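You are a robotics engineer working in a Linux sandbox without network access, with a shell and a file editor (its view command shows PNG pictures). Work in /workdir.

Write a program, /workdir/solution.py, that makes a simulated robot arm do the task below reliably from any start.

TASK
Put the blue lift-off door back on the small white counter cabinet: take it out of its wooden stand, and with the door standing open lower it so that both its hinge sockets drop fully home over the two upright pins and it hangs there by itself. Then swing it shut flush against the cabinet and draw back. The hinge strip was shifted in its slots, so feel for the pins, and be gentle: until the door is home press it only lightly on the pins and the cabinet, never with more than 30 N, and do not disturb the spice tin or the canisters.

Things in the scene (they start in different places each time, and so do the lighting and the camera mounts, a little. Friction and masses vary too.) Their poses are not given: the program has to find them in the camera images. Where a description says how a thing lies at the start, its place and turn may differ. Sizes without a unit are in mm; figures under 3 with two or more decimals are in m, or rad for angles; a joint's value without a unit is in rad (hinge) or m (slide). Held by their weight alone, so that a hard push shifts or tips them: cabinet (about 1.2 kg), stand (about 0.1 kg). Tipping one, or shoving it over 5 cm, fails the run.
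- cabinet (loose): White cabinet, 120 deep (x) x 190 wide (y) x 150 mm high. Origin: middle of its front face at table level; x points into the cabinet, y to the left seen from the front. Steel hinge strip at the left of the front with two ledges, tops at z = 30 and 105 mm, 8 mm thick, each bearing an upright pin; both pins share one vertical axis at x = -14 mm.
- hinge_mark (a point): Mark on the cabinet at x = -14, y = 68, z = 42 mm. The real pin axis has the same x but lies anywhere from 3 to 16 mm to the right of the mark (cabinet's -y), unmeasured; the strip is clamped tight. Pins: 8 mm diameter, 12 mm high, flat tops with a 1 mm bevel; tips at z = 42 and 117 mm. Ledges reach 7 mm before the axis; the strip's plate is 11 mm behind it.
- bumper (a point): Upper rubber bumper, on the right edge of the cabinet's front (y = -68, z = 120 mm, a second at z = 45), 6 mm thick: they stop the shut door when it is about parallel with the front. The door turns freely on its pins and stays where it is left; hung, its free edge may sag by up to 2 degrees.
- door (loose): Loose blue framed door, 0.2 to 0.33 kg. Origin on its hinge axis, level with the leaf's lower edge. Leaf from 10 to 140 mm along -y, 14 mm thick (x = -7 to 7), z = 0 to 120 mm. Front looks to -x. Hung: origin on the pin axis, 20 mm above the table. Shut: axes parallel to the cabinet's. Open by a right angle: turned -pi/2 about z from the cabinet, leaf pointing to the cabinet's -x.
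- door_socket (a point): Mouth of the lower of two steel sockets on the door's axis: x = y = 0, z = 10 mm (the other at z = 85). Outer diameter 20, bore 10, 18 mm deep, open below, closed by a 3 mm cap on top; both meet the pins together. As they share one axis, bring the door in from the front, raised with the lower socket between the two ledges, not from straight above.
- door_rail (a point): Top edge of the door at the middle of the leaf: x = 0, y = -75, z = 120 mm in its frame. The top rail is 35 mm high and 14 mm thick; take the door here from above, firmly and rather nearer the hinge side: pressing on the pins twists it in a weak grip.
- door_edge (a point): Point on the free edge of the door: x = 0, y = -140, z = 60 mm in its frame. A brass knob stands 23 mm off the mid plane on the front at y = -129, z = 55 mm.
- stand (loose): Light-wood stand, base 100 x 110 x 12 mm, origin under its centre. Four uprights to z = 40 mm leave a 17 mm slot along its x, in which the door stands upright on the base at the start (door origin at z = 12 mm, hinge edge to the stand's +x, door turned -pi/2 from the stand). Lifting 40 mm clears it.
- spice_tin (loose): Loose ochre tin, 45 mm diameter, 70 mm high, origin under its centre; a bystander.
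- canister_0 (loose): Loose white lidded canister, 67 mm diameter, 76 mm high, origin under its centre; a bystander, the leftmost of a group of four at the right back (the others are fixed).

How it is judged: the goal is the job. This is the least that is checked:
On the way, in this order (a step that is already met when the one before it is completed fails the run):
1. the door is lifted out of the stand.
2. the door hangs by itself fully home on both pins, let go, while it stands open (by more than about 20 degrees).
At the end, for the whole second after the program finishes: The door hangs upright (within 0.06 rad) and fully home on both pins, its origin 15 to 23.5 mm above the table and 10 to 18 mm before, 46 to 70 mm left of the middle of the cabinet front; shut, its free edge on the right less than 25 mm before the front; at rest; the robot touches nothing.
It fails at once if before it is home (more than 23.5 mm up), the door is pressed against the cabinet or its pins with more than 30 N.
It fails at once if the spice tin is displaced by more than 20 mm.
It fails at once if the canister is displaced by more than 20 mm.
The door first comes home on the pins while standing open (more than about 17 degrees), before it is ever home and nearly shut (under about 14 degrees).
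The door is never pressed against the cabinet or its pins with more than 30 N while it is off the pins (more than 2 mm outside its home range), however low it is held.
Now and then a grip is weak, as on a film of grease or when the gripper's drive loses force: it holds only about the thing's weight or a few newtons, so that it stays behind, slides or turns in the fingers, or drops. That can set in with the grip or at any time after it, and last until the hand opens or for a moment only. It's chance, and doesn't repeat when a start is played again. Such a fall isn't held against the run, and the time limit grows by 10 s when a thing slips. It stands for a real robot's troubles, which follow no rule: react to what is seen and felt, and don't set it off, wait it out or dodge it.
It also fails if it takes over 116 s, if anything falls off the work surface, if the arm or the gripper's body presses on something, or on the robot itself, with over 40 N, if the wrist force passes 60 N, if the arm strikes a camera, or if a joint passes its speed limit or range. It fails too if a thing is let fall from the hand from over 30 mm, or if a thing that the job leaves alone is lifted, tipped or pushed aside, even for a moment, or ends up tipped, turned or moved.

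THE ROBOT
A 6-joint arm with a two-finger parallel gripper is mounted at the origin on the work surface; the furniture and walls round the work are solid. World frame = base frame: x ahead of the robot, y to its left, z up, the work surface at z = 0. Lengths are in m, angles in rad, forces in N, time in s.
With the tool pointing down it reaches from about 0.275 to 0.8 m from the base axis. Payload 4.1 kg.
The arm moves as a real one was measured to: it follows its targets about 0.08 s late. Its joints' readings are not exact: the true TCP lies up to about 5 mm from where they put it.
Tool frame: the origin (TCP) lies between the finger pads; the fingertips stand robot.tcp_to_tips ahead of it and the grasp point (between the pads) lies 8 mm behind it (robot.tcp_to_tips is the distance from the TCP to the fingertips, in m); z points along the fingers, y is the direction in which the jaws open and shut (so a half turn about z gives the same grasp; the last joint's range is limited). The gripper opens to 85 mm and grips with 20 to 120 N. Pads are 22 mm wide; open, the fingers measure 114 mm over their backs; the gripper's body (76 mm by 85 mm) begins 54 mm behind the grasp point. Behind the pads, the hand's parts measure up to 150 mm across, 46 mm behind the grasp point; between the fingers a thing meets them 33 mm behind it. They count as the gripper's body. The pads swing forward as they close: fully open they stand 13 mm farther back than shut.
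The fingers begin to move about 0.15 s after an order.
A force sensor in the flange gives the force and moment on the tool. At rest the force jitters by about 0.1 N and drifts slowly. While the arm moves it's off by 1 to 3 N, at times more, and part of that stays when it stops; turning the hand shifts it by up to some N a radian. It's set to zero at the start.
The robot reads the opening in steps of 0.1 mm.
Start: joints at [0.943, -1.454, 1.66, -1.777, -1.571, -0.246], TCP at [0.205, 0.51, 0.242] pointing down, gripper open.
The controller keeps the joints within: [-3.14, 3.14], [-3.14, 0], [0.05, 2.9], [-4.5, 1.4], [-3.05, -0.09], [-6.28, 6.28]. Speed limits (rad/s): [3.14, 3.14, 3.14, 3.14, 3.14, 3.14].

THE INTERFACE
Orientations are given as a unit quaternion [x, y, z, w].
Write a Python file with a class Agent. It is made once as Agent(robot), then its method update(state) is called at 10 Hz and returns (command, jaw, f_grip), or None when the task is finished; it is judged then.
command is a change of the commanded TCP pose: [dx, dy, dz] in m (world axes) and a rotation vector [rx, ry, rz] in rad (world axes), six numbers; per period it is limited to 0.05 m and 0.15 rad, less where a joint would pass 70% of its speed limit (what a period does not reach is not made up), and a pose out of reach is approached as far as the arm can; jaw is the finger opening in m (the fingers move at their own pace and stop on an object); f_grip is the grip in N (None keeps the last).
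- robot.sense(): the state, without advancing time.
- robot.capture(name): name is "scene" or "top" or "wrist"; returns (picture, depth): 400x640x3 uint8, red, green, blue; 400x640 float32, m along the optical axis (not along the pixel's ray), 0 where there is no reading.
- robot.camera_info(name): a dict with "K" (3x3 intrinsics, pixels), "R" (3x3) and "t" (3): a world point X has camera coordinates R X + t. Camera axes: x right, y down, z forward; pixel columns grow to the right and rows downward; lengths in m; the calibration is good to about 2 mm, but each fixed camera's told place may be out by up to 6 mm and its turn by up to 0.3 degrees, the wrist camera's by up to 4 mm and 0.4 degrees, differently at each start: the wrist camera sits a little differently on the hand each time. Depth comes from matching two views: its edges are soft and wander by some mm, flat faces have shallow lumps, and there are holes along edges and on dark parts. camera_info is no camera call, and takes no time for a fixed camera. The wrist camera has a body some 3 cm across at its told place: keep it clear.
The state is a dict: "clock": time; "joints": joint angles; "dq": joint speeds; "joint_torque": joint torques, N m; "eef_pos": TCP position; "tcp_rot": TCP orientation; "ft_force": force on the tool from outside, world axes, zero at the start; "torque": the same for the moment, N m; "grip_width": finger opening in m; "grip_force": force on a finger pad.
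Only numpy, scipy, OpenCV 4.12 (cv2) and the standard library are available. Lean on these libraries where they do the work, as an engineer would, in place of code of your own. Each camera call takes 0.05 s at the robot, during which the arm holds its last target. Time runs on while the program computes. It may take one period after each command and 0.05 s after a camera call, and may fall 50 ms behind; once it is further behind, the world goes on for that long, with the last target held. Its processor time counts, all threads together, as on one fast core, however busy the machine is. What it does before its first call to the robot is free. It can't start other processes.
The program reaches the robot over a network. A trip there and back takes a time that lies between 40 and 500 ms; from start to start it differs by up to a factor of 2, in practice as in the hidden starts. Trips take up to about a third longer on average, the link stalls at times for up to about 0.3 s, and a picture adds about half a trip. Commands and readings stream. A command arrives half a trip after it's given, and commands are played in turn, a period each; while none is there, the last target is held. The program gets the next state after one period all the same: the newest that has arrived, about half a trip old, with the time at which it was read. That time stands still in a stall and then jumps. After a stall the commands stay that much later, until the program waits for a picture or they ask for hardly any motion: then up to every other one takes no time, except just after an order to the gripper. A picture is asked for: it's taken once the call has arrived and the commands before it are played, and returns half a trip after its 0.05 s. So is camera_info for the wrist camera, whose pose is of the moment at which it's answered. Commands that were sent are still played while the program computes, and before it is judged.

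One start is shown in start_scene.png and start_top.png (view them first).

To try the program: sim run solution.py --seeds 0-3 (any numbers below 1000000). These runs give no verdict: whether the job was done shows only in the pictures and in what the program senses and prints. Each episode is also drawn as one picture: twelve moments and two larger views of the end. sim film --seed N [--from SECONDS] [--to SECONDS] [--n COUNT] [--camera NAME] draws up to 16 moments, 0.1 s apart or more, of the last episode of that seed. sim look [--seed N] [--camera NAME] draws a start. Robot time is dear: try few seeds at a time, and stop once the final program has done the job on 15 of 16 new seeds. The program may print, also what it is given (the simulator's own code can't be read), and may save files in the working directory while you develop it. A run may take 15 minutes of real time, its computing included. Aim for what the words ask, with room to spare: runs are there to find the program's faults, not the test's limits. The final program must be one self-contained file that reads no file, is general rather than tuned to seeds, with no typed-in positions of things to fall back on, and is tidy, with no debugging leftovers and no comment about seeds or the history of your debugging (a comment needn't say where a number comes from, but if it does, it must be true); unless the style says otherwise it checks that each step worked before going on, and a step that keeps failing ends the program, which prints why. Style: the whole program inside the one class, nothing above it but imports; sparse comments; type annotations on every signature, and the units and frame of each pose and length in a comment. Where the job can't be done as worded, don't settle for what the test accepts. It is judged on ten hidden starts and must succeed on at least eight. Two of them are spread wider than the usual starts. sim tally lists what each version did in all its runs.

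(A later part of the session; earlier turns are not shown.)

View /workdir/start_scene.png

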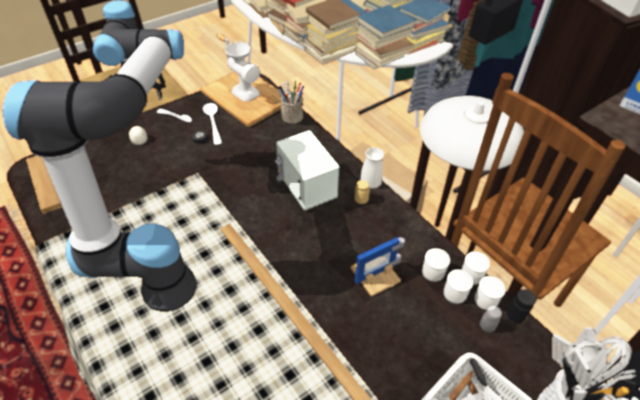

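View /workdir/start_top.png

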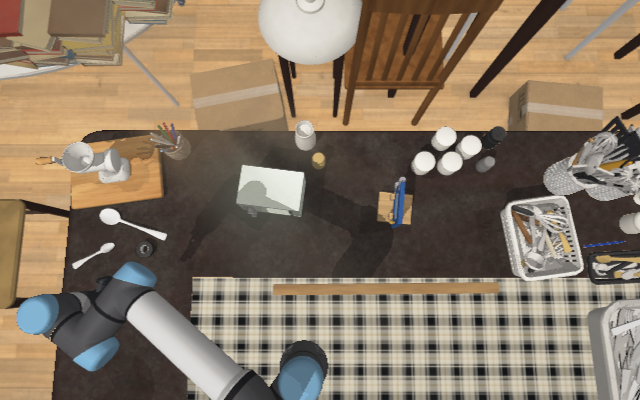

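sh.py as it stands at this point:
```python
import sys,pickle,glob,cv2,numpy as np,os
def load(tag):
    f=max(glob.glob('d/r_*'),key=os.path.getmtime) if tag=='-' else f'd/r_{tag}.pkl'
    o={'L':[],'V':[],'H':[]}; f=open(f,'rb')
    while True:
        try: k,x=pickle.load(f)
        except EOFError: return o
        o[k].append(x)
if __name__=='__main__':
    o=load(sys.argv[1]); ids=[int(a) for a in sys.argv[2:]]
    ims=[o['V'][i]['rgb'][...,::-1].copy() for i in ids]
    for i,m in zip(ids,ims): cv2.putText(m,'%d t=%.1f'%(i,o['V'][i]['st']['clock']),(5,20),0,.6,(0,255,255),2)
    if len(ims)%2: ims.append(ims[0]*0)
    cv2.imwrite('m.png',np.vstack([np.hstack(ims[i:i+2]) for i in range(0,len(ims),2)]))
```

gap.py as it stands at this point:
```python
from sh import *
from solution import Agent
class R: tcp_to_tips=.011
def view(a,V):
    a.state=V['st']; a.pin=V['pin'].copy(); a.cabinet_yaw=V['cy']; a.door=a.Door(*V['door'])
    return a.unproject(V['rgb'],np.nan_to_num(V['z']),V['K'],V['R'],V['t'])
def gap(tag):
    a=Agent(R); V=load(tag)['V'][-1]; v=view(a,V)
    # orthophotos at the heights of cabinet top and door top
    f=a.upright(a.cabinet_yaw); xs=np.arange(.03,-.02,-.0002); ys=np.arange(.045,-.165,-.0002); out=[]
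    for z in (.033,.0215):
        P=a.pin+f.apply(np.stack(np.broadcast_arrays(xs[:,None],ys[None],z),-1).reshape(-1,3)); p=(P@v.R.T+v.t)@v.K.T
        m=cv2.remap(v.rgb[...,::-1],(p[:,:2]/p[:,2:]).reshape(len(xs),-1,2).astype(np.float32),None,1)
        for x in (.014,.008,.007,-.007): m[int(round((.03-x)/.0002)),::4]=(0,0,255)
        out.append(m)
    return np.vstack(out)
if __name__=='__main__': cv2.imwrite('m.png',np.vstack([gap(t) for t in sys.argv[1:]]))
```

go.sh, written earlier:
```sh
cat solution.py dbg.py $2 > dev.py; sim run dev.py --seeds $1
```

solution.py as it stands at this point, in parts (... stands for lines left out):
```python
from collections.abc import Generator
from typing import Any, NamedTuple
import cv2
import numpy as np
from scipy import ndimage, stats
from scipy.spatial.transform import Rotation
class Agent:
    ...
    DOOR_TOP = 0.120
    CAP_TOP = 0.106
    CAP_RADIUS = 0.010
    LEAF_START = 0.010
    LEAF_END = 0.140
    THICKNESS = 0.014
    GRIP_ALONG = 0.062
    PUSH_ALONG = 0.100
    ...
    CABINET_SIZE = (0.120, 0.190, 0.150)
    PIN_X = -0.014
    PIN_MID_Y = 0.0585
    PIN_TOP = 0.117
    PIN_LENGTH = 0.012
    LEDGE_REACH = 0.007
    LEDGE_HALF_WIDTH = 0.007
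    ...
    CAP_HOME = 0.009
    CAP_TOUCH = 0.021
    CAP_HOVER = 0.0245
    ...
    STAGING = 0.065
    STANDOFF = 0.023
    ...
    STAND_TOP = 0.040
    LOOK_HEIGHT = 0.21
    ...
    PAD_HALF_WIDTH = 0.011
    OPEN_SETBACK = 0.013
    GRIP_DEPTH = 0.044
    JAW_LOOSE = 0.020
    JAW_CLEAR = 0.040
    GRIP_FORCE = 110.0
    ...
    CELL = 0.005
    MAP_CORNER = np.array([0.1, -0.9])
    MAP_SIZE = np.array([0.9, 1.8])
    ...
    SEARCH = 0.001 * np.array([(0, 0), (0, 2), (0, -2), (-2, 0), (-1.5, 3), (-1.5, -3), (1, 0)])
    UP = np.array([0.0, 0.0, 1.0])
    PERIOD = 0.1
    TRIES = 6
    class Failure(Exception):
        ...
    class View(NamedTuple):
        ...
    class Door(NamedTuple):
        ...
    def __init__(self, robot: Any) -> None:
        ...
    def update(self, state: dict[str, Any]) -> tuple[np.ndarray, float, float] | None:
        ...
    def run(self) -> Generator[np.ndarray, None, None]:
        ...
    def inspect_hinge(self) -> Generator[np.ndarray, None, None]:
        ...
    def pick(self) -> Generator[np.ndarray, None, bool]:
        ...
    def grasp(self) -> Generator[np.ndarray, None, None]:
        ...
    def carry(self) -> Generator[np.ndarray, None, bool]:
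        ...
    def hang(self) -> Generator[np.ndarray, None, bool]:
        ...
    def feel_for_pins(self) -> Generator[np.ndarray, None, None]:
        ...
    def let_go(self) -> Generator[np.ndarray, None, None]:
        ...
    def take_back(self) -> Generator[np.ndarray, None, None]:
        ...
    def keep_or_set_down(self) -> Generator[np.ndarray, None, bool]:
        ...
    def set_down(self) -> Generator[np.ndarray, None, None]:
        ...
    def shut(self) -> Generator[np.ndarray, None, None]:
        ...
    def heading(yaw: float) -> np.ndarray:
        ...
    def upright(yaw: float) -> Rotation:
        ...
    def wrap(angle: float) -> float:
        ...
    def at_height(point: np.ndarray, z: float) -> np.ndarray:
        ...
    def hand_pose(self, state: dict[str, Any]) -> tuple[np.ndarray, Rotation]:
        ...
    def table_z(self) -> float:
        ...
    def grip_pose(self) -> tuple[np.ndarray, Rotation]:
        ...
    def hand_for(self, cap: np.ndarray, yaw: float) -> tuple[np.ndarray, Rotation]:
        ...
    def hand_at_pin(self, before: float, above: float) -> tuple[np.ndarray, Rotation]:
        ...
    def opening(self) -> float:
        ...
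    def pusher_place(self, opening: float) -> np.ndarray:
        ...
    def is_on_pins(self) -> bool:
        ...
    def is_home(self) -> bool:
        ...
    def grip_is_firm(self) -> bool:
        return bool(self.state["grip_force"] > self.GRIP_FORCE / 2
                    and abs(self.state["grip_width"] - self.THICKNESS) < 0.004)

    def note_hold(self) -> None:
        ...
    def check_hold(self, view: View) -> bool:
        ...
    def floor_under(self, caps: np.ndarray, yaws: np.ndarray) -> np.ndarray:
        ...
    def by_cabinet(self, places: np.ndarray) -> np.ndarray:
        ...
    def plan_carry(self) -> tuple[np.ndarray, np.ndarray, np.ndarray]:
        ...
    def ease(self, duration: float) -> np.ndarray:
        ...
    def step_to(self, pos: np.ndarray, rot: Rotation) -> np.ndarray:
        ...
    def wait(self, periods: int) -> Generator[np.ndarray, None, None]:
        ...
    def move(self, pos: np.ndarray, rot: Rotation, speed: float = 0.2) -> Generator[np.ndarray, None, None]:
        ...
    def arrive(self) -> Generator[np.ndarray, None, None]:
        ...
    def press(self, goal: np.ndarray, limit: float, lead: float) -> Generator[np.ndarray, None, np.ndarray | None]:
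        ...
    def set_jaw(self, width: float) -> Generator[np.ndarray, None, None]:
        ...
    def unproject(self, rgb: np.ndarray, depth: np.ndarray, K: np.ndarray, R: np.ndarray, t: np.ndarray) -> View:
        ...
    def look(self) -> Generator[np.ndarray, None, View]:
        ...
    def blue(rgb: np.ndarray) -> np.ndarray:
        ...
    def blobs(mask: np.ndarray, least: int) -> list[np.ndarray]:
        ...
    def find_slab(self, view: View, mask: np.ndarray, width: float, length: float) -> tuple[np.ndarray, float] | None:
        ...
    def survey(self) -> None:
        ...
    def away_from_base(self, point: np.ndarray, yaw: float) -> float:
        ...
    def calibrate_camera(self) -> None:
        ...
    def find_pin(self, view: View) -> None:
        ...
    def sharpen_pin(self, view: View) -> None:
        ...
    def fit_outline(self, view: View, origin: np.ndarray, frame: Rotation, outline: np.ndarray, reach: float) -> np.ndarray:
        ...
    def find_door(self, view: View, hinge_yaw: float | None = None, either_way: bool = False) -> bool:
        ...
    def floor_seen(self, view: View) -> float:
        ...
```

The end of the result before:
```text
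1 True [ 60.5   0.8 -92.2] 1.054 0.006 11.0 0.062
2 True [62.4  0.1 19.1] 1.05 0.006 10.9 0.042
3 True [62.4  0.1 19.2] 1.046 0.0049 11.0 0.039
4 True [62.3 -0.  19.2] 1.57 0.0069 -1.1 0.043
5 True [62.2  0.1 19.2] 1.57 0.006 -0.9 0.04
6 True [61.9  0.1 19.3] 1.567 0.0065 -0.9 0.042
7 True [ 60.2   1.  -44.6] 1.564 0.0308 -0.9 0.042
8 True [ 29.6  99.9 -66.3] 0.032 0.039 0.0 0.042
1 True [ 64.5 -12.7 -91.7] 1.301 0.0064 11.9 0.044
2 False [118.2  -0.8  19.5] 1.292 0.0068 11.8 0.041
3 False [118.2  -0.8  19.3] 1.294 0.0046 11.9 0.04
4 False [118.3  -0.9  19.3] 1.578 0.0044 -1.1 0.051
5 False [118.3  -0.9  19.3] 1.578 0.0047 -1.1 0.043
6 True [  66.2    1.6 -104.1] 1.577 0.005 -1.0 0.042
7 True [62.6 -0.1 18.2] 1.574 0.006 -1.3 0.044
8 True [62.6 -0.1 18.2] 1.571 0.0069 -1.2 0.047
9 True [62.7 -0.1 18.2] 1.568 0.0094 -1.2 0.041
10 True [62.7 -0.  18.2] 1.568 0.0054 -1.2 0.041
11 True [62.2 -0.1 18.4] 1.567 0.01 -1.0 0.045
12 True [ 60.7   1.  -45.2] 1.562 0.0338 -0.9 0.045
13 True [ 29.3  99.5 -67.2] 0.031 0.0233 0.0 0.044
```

```bash
cd /workdir; sh go.sh 2-5
```

```text
seed 2: ran (43.08 s, 0.41 s of it while the program computed)
  peaks (forces smoothed over 0.04 s; joint_speed as a share of its limit): {'wrist_N': 9.59, 'joint_speed': 0.2}
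  printed:
      0.0 cam [ 85.1   6.9 126.9] pin [496. 350. 117.] -0.176 door [651. -92. 106.] 0.062
    tag 15507145
      3.7 pin [490.6 349.3 114.8] -0.214
      5.1 pin [494.  347.  114.8] -0.207
      5.1 twist -0.0361
      8.1 door#2 rel pin [ 227.1 -408.4    1.6] open 1.332 pitch 0.0092 hand [ 57.7   1.1 -93.6] g 0 40.0 
     10.8 door#3 rel pin [ 226.7 -408.6    1.7] open 1.330 pitch 0.0072 hand [61.4 -0.1 18.9] g 107 12.7 
     12.1 door#4 rel pin [ 227.2 -408.4   44.4] open 1.328 pitch 0.0008 hand [62.1 -0.1 18.9] g 107 12.7 
     12.1 carry n 43 maxfloor 0.040 high 12 end 0.000
     17.1 door#5 rel pin [-65.5  -0.1   8.8] open 1.570 pitch -0.0002 hand [61.6 -0.1 18.9] g 107 12.7 
     18.5 pin [492.7 350.6 115.1] -0.174
     18.5 door#6 rel pin [-23.5  -1.   24. ] open 1.567 pitch 0.0011 hand [61.3 -0.2 19. ] g 107 12.7 
     18.5 sharpen [0.27 0.19 0.  ]
     27.6 press 15.6 of 17.5 [-0.8 -1.2  4.7]
     28.2 door#7 rel pin [-0.1  0.   9. ] open 1.570 pitch 0.0023 hand [61.2 -0.3 19. ] g 107 12.7 
     30.2 door#8 rel pin [-2.  -0.5  9. ] open 1.575 pitch 0.0243 hand [ 59.4  -0.8 -45. ] g 0 40.0 
     38.6 press 4.5 of 9.8 [-2.7 -1.1  2. ]
     41.6 door#9 rel pin [-0.1 -2.6  8.9] open 0.011 pitch 0.0231 hand [ 69.2  97.  -77.1] g 0 0.0 
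    The door hangs on its pins and is shut.
seed 3: ran (43.45 s, 0.45 s of it while the program computed)
  peaks (forces smoothed over 0.04 s; joint_speed as a share of its limit): {'wrist_N': 7.21, 'joint_speed': 0.28}
  printed:
      0.0 cam [ 81.3   6.5 126.9] pin [ 601. -131.  117.] 0.041 door [702.  99. 106.] -0.494
    tag 15507140
      5.2 pin [ 605.9 -127.4  118.5] 0.007
      6.7 pin [ 609.3 -129.1  118.6] 0.009
      6.7 twist -0.0322
      9.2 door#2 rel pin [102.8 228.9   1.2] open 2.122 pitch 0.0032 hand [ 58.    5.3 -90.2] g 0 40.0 
     11.9 door#3 rel pin [103.7 228.6   0.6] open 2.118 pitch 0.0023 hand [62.8  0.1 18.2] g 107 12.7 
     13.3 door#4 rel pin [102.2 228.5  43.3] open 2.113 pitch 0.0006 hand [61.7 -0.6 18.2] g 107 12.7 
     13.3 carry n 33 maxfloor 0.040 high 12 end 0.000
     17.3 door#5 rel pin [-64.2   0.7   8.8] open 1.563 pitch 0.0006 hand [62.7 -0.  18.3] g 107 12.7 
     18.8 pin [ 607.3 -126.2  118.4] 0.043
     18.8 door#6 rel pin [-23.   -0.4  24.4] open 1.567 pitch 0.0011 hand [62.7  0.1 18.3] g 107 12.7 
     18.8 sharpen [ 0.51 -0.2   0.  ]
     28.2 press 16.1 of 17.5 [-0.9 -0.6  5.4]
     28.8 door#7 rel pin [-0.7 -0.4  8.6] open 1.569 pitch 0.0025 hand [61.9 -0.3 18.4] g 108 12.7 
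     30.9 door#8 rel pin [-2.1  0.2  9.1] open 1.571 pitch 0.0310 hand [ 60.6   0.3 -45. ] g 0 40.0 
     39.0 press 4.0 of 9.8 [-3.   0.   1.4]
     42.0 door#9 rel pin [-0.4 -2.9  9.3] open 0.012 pitch 0.0263 hand [ 69.4  96.6 -76.7] g 0 0.0 
    The door hangs on its pins and is shut.
seed 4: ran (39.38 s, 0.11 s of it while the program computed)
  peaks (forces smoothed over 0.04 s; joint_speed as a share of its limit): {'wrist_N': 10.5, 'joint_speed': 0.2}
  printed:
      0.0 cam [ 81.    6.5 128.5] pin [542. 195. 117.] -0.188 door [ 634. -202.  106.] 0.118
    tag 15507496
      3.4 pin [546.6 192.9 114.7] -0.206
      4.7 pin [549.3 189.9 115.5] -0.209
      4.7 twist -0.0293
      7.3 door#2 rel pin [ 159.8 -370.3    1.2] open 1.248 pitch 0.0058 hand [ 67.2   1.  -93.2] g 0 40.0 
      9.6 door#3 rel pin [ 160.5 -369.9    0.5] open 1.240 pitch 0.0048 hand [62.7  0.3 18.2] g 75 13.1 
     10.8 door#4 rel pin [ 159.7 -370.3   43.3] open 1.232 pitch 0.0005 hand [61.9  0.  18.2] g 75 13.1 
     10.8 carry n 39 maxfloor 0.040 high 11 end 0.000
     15.2 door#5 rel pin [-64.4   0.1   8.9] open 1.565 pitch 0.0006 hand [62.6  0.2 18.3] g 75 13.1 
     16.5 pin [548.3 193.3 114.8] -0.179
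     16.5 door#6 rel pin [-23.1  -1.   25. ] open 1.566 pitch 0.0008 hand [62.7  0.3 18.3] g 75 13.1 
     16.5 sharpen [ 0.35 -0.05  0.  ]
     24.8 press 16.5 of 17.5 [-3.5  0.2  6. ]
     25.4 door#7 rel pin [-0.7 -0.   9.1] open 1.565 pitch 0.0196 hand [62.2  0.3 19.6] g 75 13.1 
     27.2 door#8 rel pin [-2.1 -0.   9.2] open 1.567 pitch 0.0256 hand [ 60.6   0.3 -44.5] g 0 40.0 
     35.2 press 4.8 of 9.8 [-3.1 -0.6  1.7]
     38.0 door#9 rel pin [-0.5 -3.1 10.1] open 0.020 pitch 0.0280 hand [ 68.5  96.5 -76. ] g 0 0.0 
    The door hangs on its pins and is shut.
seed 5: ran (46.34 s, 0.39 s of it while the program computed)
  peaks (forces smoothed over 0.04 s; joint_speed as a share of its limit): {'wrist_N': 6.14, 'joint_speed': 0.26}
  printed:
      0.0 cam [ 79.2   7.4 128.4] pin [ 498. -223.  117.] -0.08 door [598. 269. 106.] -0.53
    tag 15507226
      5.6 pin [ 500.7 -226.7  116.5] -0.125
      7.0 pin [ 504.4 -228.6  115.7] -0.126
      7.0 twist -0.0355
     10.8 door#2 rel pin [ 49.9 506.8   1.5] open 1.973 pitch 0.0017 hand [ 59.6   5.1 -92.7] g 0 40.0 
     13.6 door#3 rel pin [ 50.6 506.6   1.1] open 1.972 pitch 0.0021 hand [62.6 -0.1 18.3] g 107 12.7 
     15.0 door#4 rel pin [ 50.1 506.5  43.8] open 1.972 pitch -0.0015 hand [62.2 -0.2 18.4] g 107 12.7 
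     15.0 carry n 41 maxfloor 0.040 high 11 end 0.000
     19.8 door#5 rel pin [-64.8   0.1   8.8] open 1.572 pitch 0.0002 hand [62.5 -0.2 18.4] g 107 12.7 
     21.2 pin [ 502.5 -225.2  116. ] -0.088
     21.2 door#6 rel pin [-23.2  -0.4  24.1] open 1.572 pitch -0.0016 hand [62.2 -0.  18.4] g 107 12.7 
     21.2 sharpen [ 0.25 -0.37  0.  ]
     30.8 press 16.0 of 17.5 [-0.2  1.   4.8]
     31.5 door#7 rel pin [-0.2 -0.2  8.7] open 1.570 pitch 0.0030 hand [61.9 -0.2 18.6] g 107 12.7 
     33.5 door#8 rel pin [-1.9  0.   9.1] open 1.570 pitch 0.0321 hand [ 60.3  -0.  -45. ] g 0 40.0 
     41.9 press 4.1 of 9.8 [-2.6  0.9  1.9]
     44.9 door#9 rel pin [ 0.1 -2.8  8.8] open 0.006 pitch 0.0197 hand [ 69.7  96.8 -77.2] g 0 0.0 
    The door hangs on its pins and is shut.
seed 2 drawn, picture: /workdir/pics/film_10_2.png
seed 3 drawn, picture: /workdir/pics/film_10_3.png
seed 4 drawn, picture: /workdir/pics/film_10_4.png
seed 5 drawn, picture: /workdir/pics/film_10_5.png
4 run
```

```bash
cd /workdir; python3 - <<'E'
from sh import *
o=load('15507496')
print([(round(st['clock'],1),round(st['grip_force']),round(st['grip_width']*1000,1)) for st,p,j in o['L'] if 8.5<st['clock']<11])
for st,p,j in o['L']:
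    if 24<st['clock']<25.5: print(round(st['clock'],2),(p*1000).round(2),((st['eef_pos']-p)*1000).round(2),st['ft_force'].round(1),st['torque'].round(2))
E
python3 gap.py 15507145 15507496; cp m.png m2.png
```

View /workdir/pics/film_10_3.png

View /workdir/m2.png

```text
[(8.6, 0, 40.0), (8.7, 0, 40.0), (8.8, 0, 40.0), (8.9, 0, 40.0), (9.0, 0, 29.2), (9.1, 103, 12.9), (9.2, 107, 12.7), (9.3, 107, 12.7), (9.7, 75, 13.1), (9.8, 75, 13.1), (9.9, 75, 13.1), (10.0, 75, 13.1), (10.1, 75, 13.1), (10.2, 75, 13.1), (10.3, 75, 13.1), (10.4, 75, 13.1), (10.5, 75, 13.1), (10.9, 75, 13.1), (11.0, 75, 13.1)]
24.03 [486.94 204.11 105.51] [-0.13 -0.02  0.99] [ 0.4  4.5 -1.5] [ 0.12 -0.04 -0.05]
24.11 [486.94 204.11 105.28] [-0.12 -0.02  1.  ] [ 0.5  4.4 -1.7] [ 0.12 -0.03 -0.04]
24.23 [486.94 204.11 104.94] [-0.13 -0.02  0.95] [ 0.4  4.4 -1.4] [ 0.13 -0.03 -0.06]
24.33 [486.94 204.11 104.61] [-0.13 -0.02  0.92] [ 0.4  4.9 -1.8] [ 0.13 -0.04 -0.04]
24.43 [486.94 204.11 104.31] [-0.09 -0.01  1.  ] [ 0.7  4.7 -1.1] [ 0.14 -0.06 -0.04]
24.54 [486.94 204.11 104.  ] [-0.08 -0.01  1.  ] [ 0.6  4.9 -1.1] [ 0.14 -0.07 -0.05]
24.63 [486.94 204.11 103.7 ] [-0.09 -0.01  1.  ] [-0.   4.9  0. ] [ 0.18  0.12 -0.06]
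24.74 [486.94 204.11 104.51] [-0.09  0.05  0.  ] [-2.5  5.2  4. ] [ 0.16  0.77 -0.08]
24.84 [486.94 204.11 104.51] [-0.12  0.09 -0.21] [-3.5  5.   5.6] [ 0.16  1.1  -0.09]
24.94 [486.94 204.11 104.51] [-0.13  0.11 -0.48] [-4.   5.   5.8] [ 0.17  1.18 -0.08]
25.03 [486.94 204.11 104.51] [-0.18  0.09 -0.37] [-1.   5.2  0. ] [ 0.24  0.42 -0.04]
25.49 [486.94 204.11 104.51] [-0.19  0.01 -0.22] [ 0.6  5.  -2.1] [ 0.21  0.11 -0.04]
```

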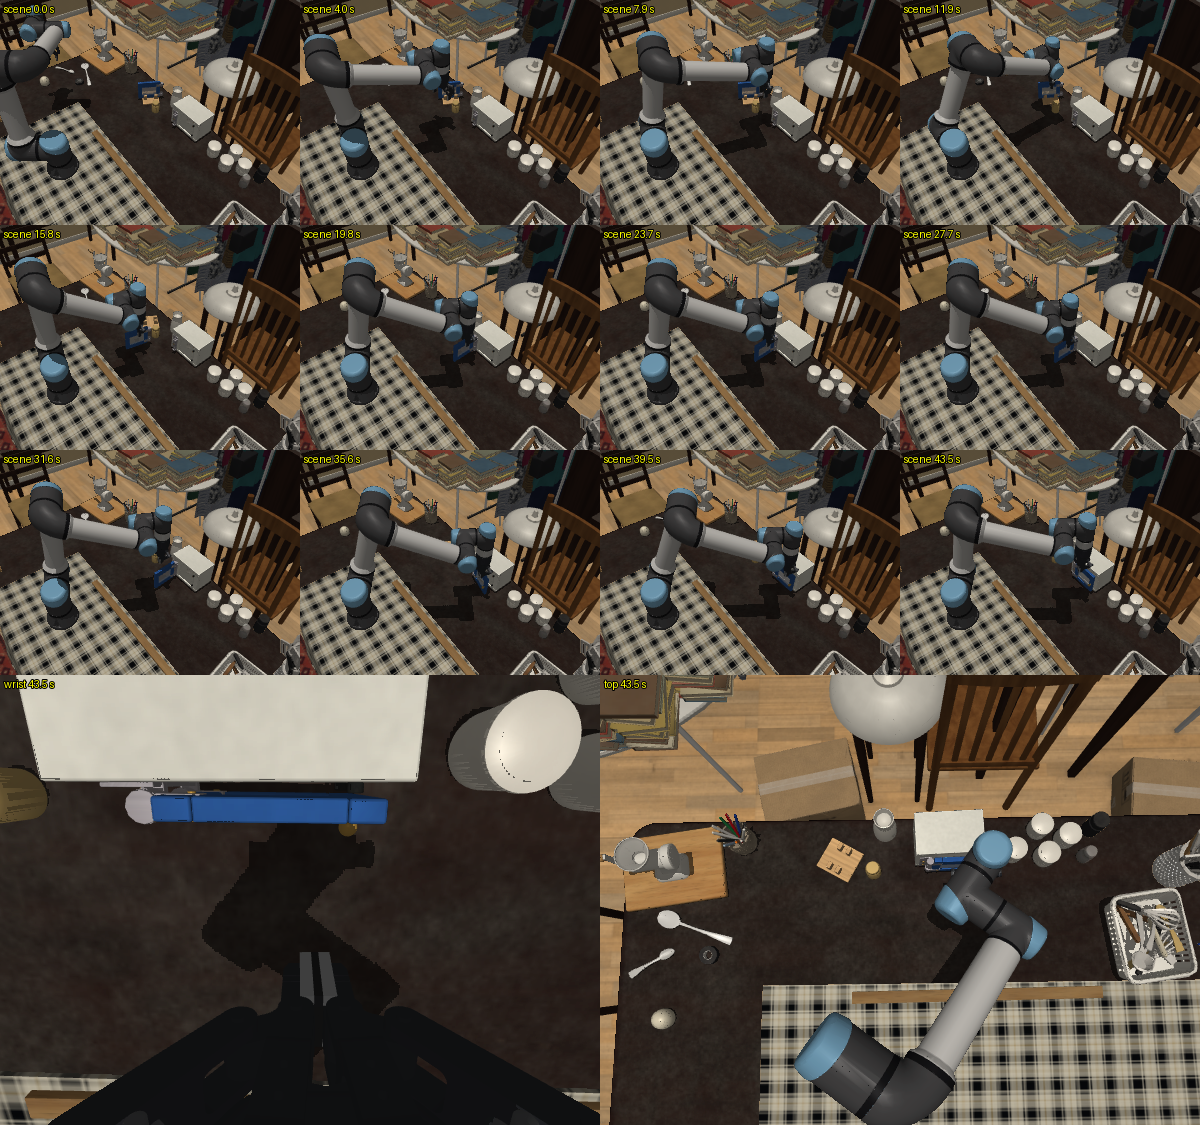

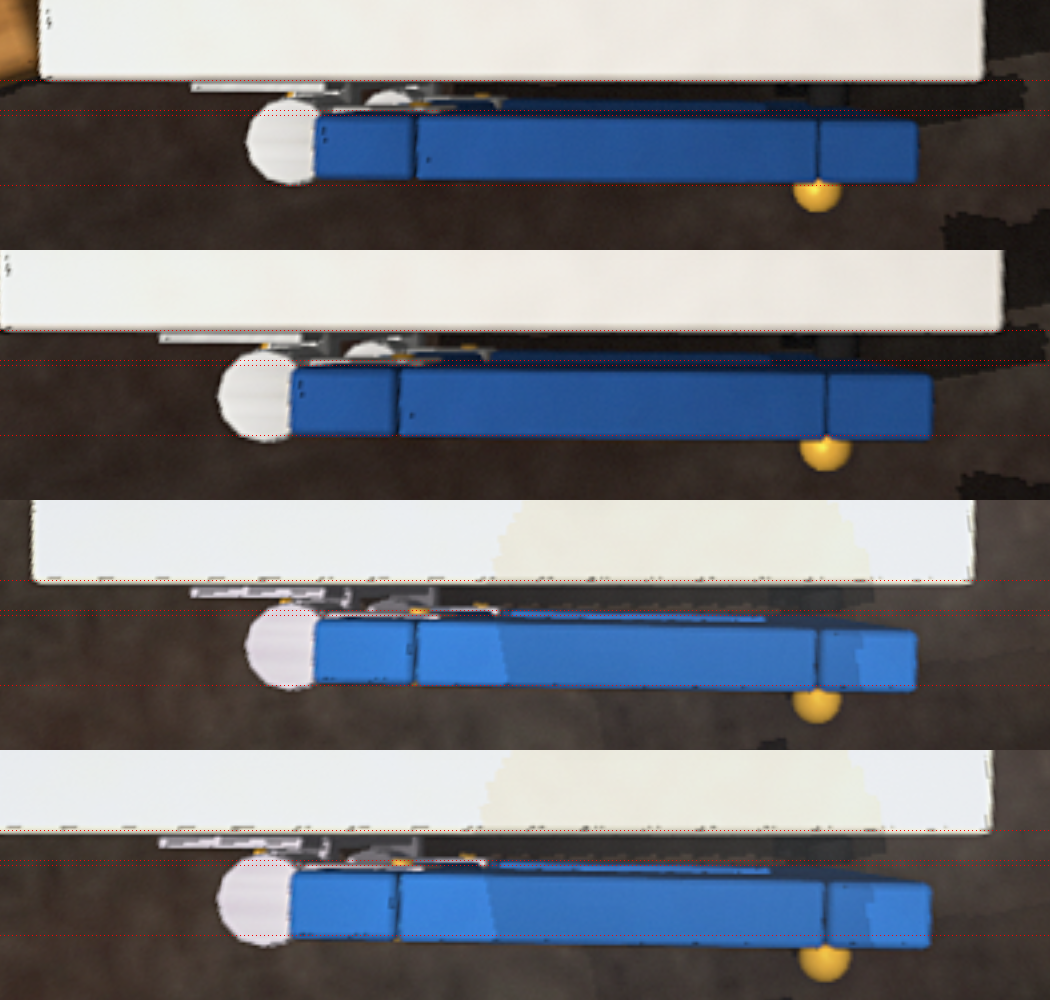

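```bash
cd /workdir; sed -i 's|self.state\["grip_force"\] > self.GRIP_FORCE / 2|self.state["grip_force"] > 0.87 * self.GRIP_FORCE|' solution.py
cat > fault.py <<'E'


Dbg = Agent
class Agent(Dbg):
    armed=True; count=None; active=False; left=0
    def arm(s,phase):
        if s.armed and phase==PHASE: s.armed=False; s.count=DELAY
    def update(s, st):
        if s.active and HIDDEN and st['grip_width']>.01: st=dict(st,grip_force=107.)
        r=super().update(st)
        if s.count is not None:
            s.count-=1
            if s.count<0: s.count=None; s.active=True; s.left=LENGTH; s.pr('FAULT on')
        if s.active and r is not None:
            s.left-=1
            if r[1]>.015 or s.left<0: s.active=False; s.pr('FAULT off')
            else: r=(r[0],.01405,r[2])
        return r
    def grip_is_firm(s):
        return True if s.active and HIDDEN else super().grip_is_firm()
    def grasp(s):
        yield from super().grasp(); s.arm('lift')
    def plan_carry(s):
        s.arm('carry'); return super().plan_carry()
    def sharpen_pin(s,v):
        super().sharpen_pin(v); s.arm('approach')
        if PHASE=='offset' and s.armed: s.armed=False; s.pin=s.pin+s.upright(s.cabinet_yaw).apply(np.array(OFF)/1000)
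    def feel_for_pins(s):
        s.arm('descent'); yield from super().feel_for_pins()
E
cat > f.sh <<'E'
# name seed params
(cat solution.py dbg.py; echo; echo "$3"; cat fault.py) > dev_$1.py; sim run dev_$1.py --seeds $2 > out_$1.txt 2>&1
E
sh f.sh a 6 "PHASE='carry';DELAY=7;LENGTH=999;HIDDEN=False" &
sh f.sh b 7 "PHASE='carry';DELAY=20;LENGTH=999;HIDDEN=True" &
sh f.sh c 8 "PHASE='descent';DELAY=6;LENGTH=999;HIDDEN=False" &
sh f.sh d 9 "PHASE='offset';OFF=(-0.5,2.6,0);HIDDEN=False" &
wait; tail -n 100 out_[abcd].txt
```

```text
==> out_a.txt <==
seed 6: stopped at 14.29 s: the force at the wrist passed 60 N (14.29 s, 0.12 s of it while the program computed)
  peaks (forces smoothed over 0.04 s; joint_speed as a share of its limit): {'wrist_N': 60.72, 'joint_speed': 0.17}
  printed:
      0.0 cam [ 81.9   7.7 126.9] pin [607. 255. 117.] -0.043 door [ 566. -293.  106.] -0.318
    tag 15622906
      3.9 pin [609.  254.8 118.6] -0.078
      5.4 pin [612.4 253.  119.3] -0.077
      5.4 twist -0.0329
      8.6 door#2 rel pin [ -20.7 -543.7    0.9] open 1.818 pitch 0.0068 hand [ 60.1   5.4 -89.8] g 0 40.0 
     11.4 door#3 rel pin [-2.030e+01 -5.438e+02  5.000e-01] open 1.814 pitch 0.0064 hand [62.3  0.1 18.4] g 107 12.7 
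     12.8 door#4 rel pin [ -20.4 -543.7   43.2] open 1.811 pitch -0.0001 hand [62.3  0.1 18.4] g 107 12.7 
     12.8 carry n 41 maxfloor 0.040 high 10 end 0.000
     13.6 FAULT on
    The grip has weakened.
    Setting the door down for a new grip.
seed 6 drawn, picture: /workdir/pics/film_12_6.png
1 run

==> out_b.txt <==
seed 7: ran (26.21 s, 0.28 s of it while the program computed)
  peaks (forces smoothed over 0.04 s; joint_speed as a share of its limit): {'wrist_N': 25.84, 'joint_speed': 0.27}
  printed:
      0.0 cam [ 82.    5.3 126.9] pin [ 423. -115.  117.] -0.111 door [559. 251. 106.] -0.061
    tag 15622846
      5.1 pin [ 424.4 -115.   116.5] -0.146
      6.6 pin [ 426.1 -117.   116.4] -0.143
      6.6 twist -0.0183
      9.8 door#2 rel pin [ 86.5 381.4   1.4] open 1.493 pitch 0.0006 hand [ 61.1   1.4 -92.2] g 0 40.0 
     12.6 door#3 rel pin [ 87.4 381.7   1.1] open 1.486 pitch 0.0008 hand [62.8  0.1 18.5] g 107 12.7 
     14.0 door#4 rel pin [ 87.3 381.7  43.9] open 1.478 pitch 0.0026 hand [62.8  0.1 18.6] g 107 12.7 
     14.0 carry n 32 maxfloor 0.040 high 22 end 0.026
     16.0 FAULT on
     17.9 door#5 rel pin [-60.5  -4.7   2.2] open 1.669 pitch 0.1706 hand [66.1 -4.6 -7.7] g 66 14.3 
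    The door has slipped in the fingers.
    Setting the door down for a new grip.
     18.7 door#6 rel pin [-60.4  -4.7   2.3] open 1.669 pitch 0.1699 hand [66.2 -4.6 -7.6] g 66 14.3 
     19.8 door#7 rel pin [-57.7  -1.6   0.5] open 1.726 pitch 0.1291 hand [66.7 -1.1 -0.3] g 40 14.3 
     21.0 door#8 rel pin [-53.9  -0.7  -0.8] open 1.764 pitch 0.1010 hand [68.1  0.3  6.5] g 28 14.3 
     21.4 FAULT off
    Stopped: the door has fallen flat and cannot be picked up
seed 7 drawn, picture: /workdir/pics/film_14_7.png
1 run

==> out_c.txt <==
seed 8: ran (60.85 s, 0.37 s of it while the program computed)
  peaks (forces smoothed over 0.04 s; joint_speed as a share of its limit): {'wrist_N': 12.62, 'joint_speed': 0.17}
  printed:
      0.0 cam [ 82.6   5.  126.9] pin [404. 208. 117.] 0.125 door [ 567. -264.  106.] -0.344
    tag 15622878
      3.5 pin [405.7 212.9 117.4] 0.097
      5.0 pin [409.7 211.6 117. ] 0.094
      5.0 twist -0.0374
      8.1 door#2 rel pin [  98.7 -493.1    1.8] open 2.058 pitch 0.0065 hand [ 64.5   2.8 -91.1] g 0 40.0 
    The grip is weak: taking hold again.
     12.8 door#4 rel pin [  98.9 -493.3    1.2] open 2.059 pitch 0.0065 hand [62.2 -0.1 18.2] g 107 12.7 
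     14.1 door#5 rel pin [  99.  -493.4   37.9] open 2.059 pitch 0.0016 hand [62.4 -0.2 12.1] g 109 12.7 
    The door has slipped in the fingers.
    Setting the door down for a new grip.
     14.8 door#6 rel pin [  99.  -493.4   37.9] open 2.058 pitch 0.0022 hand [62.4 -0.2 12.2] g 109 12.7 
     16.6 door#7 rel pin [  98.8 -493.3    5.2] open 2.057 pitch -0.0011 hand [62.3 -0.2 12.2] g 109 12.7 
     19.6 press 3.9 of 3.9 None
     22.4 door#8 rel pin [  98.3 -493.4    1.8] open 2.062 pitch 0.0004 hand [ 61.6  -0.3 -91.2] g 0 40.0 
     25.1 door#9 rel pin [  98.5 -493.7    1.2] open 2.060 pitch 0.0004 hand [62.2 -0.2 18.2] g 107 12.7 
     26.5 door#10 rel pin [  98.5 -493.6   44. ] open 2.058 pitch -0.0001 hand [62.2 -0.1 18.3] g 107 12.7 
     26.5 carry n 43 maxfloor 0.040 high 36 end 0.019
     31.5 door#11 rel pin [-65.1   0.1  20. ] open 1.569 pitch 0.0002 hand [62.3 -0.  18.3] g 107 12.7 
     33.1 pin [407.  215.2 117.1] 0.134
     33.1 door#12 rel pin [-23.6  -1.2  24.3] open 1.572 pitch 0.0010 hand [61.7 -0.1 18.3] g 107 12.7 
     33.1 sharpen [0.29 0.01 0.  ]
     34.5 FAULT on
     45.0 press 17.5 of 17.5 None
     45.7 door#13 rel pin [-4.7  0.   7.8] open 1.569 pitch 0.0591 hand [56.9 -0.  19. ] g 1 14.0 
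     45.7 FAULT off
     47.9 door#14 rel pin [-1.5 -0.2  9.2] open 1.571 pitch 0.0261 hand [ 60.2  -0.2 -43.5] g 0 40.0 
     56.3 press 4.6 of 9.8 [-3.5 -0.2  2.8]
     59.4 door#15 rel pin [ 0.  -3.4  9.1] open 0.015 pitch 0.0192 hand [ 69.2  96.2 -76.9] g 0 0.0 
    The door hangs on its pins and is shut.
seed 8 drawn, picture: /workdir/pics/film_11_8.png
1 run

==> out_d.txt <==
seed 9: ran (45.73 s, 0.1 s of it while the program computed)
  peaks (forces smoothed over 0.04 s; joint_speed as a share of its limit): {'wrist_N': 11.87, 'joint_speed': 0.24}
  printed:
      0.0 cam [ 81.9   8.  126.9] pin [466. -10. 117.] 0.141 door [628. 237. 106.] 0.325
    tag 15622888
      4.4 pin [461.9 -12.2 117.4] 0.094
      5.8 pin [465.2 -14.2 117.1] 0.095
      5.8 twist -0.0295
      8.4 door#2 rel pin [188.8 228.9   1.6] open 1.364 pitch 0.0119 hand [ 56.6   3.2 -91.3] g 0 40.0 
     11.1 door#3 rel pin [188.8 229.1   1.4] open 1.360 pitch 0.0126 hand [62.   0.1 18.6] g 107 12.7 
     12.5 door#4 rel pin [188.8 229.1  44.3] open 1.357 pitch 0.0010 hand [62.   0.1 18.7] g 107 12.7 
     12.5 carry n 30 maxfloor 0.040 high 23 end 0.024
     16.2 door#5 rel pin [-65.1   0.   25.2] open 1.567 pitch 0.0003 hand [62.   0.1 18.7] g 107 12.7 
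     17.7 pin [463.1 -11.5 117.3] 0.127
     17.7 door#6 rel pin [-23.2  -0.7  24.1] open 1.570 pitch 0.0009 hand [61.7  0.  18.7] g 107 12.7 
     17.7 sharpen [ 0.32 -0.1   0.  ]
     21.7 press 4.4 of 17.5 [-1.3  0.7  4.6]
     23.1 press 0.6 of 13.6 [-1.7 -0.1  4.7]
     30.5 press 12.1 of 13.5 [-1.1 -1.   4.8]
     31.1 door#7 rel pin [-1.5 -0.3  8.6] open 1.569 pitch 0.0027 hand [60.9 -0.3 18.8] g 108 12.7 
     33.1 door#8 rel pin [-1.7 -1.2  8.9] open 1.579 pitch 0.0256 hand [ 60.9  -1.4 -44.7] g 0 40.0 
     41.3 press 3.7 of 9.8 [-4.6 -0.6  2.6]
     44.3 door#9 rel pin [ 0.6 -4.1  8.6] open 0.024 pitch 0.0111 hand [ 70.6  95.5 -77.4] g 0 0.0 
    The door hangs on its pins and is shut.
seed 9 drawn, picture: /workdir/pics/film_13_9.png
1 run
```

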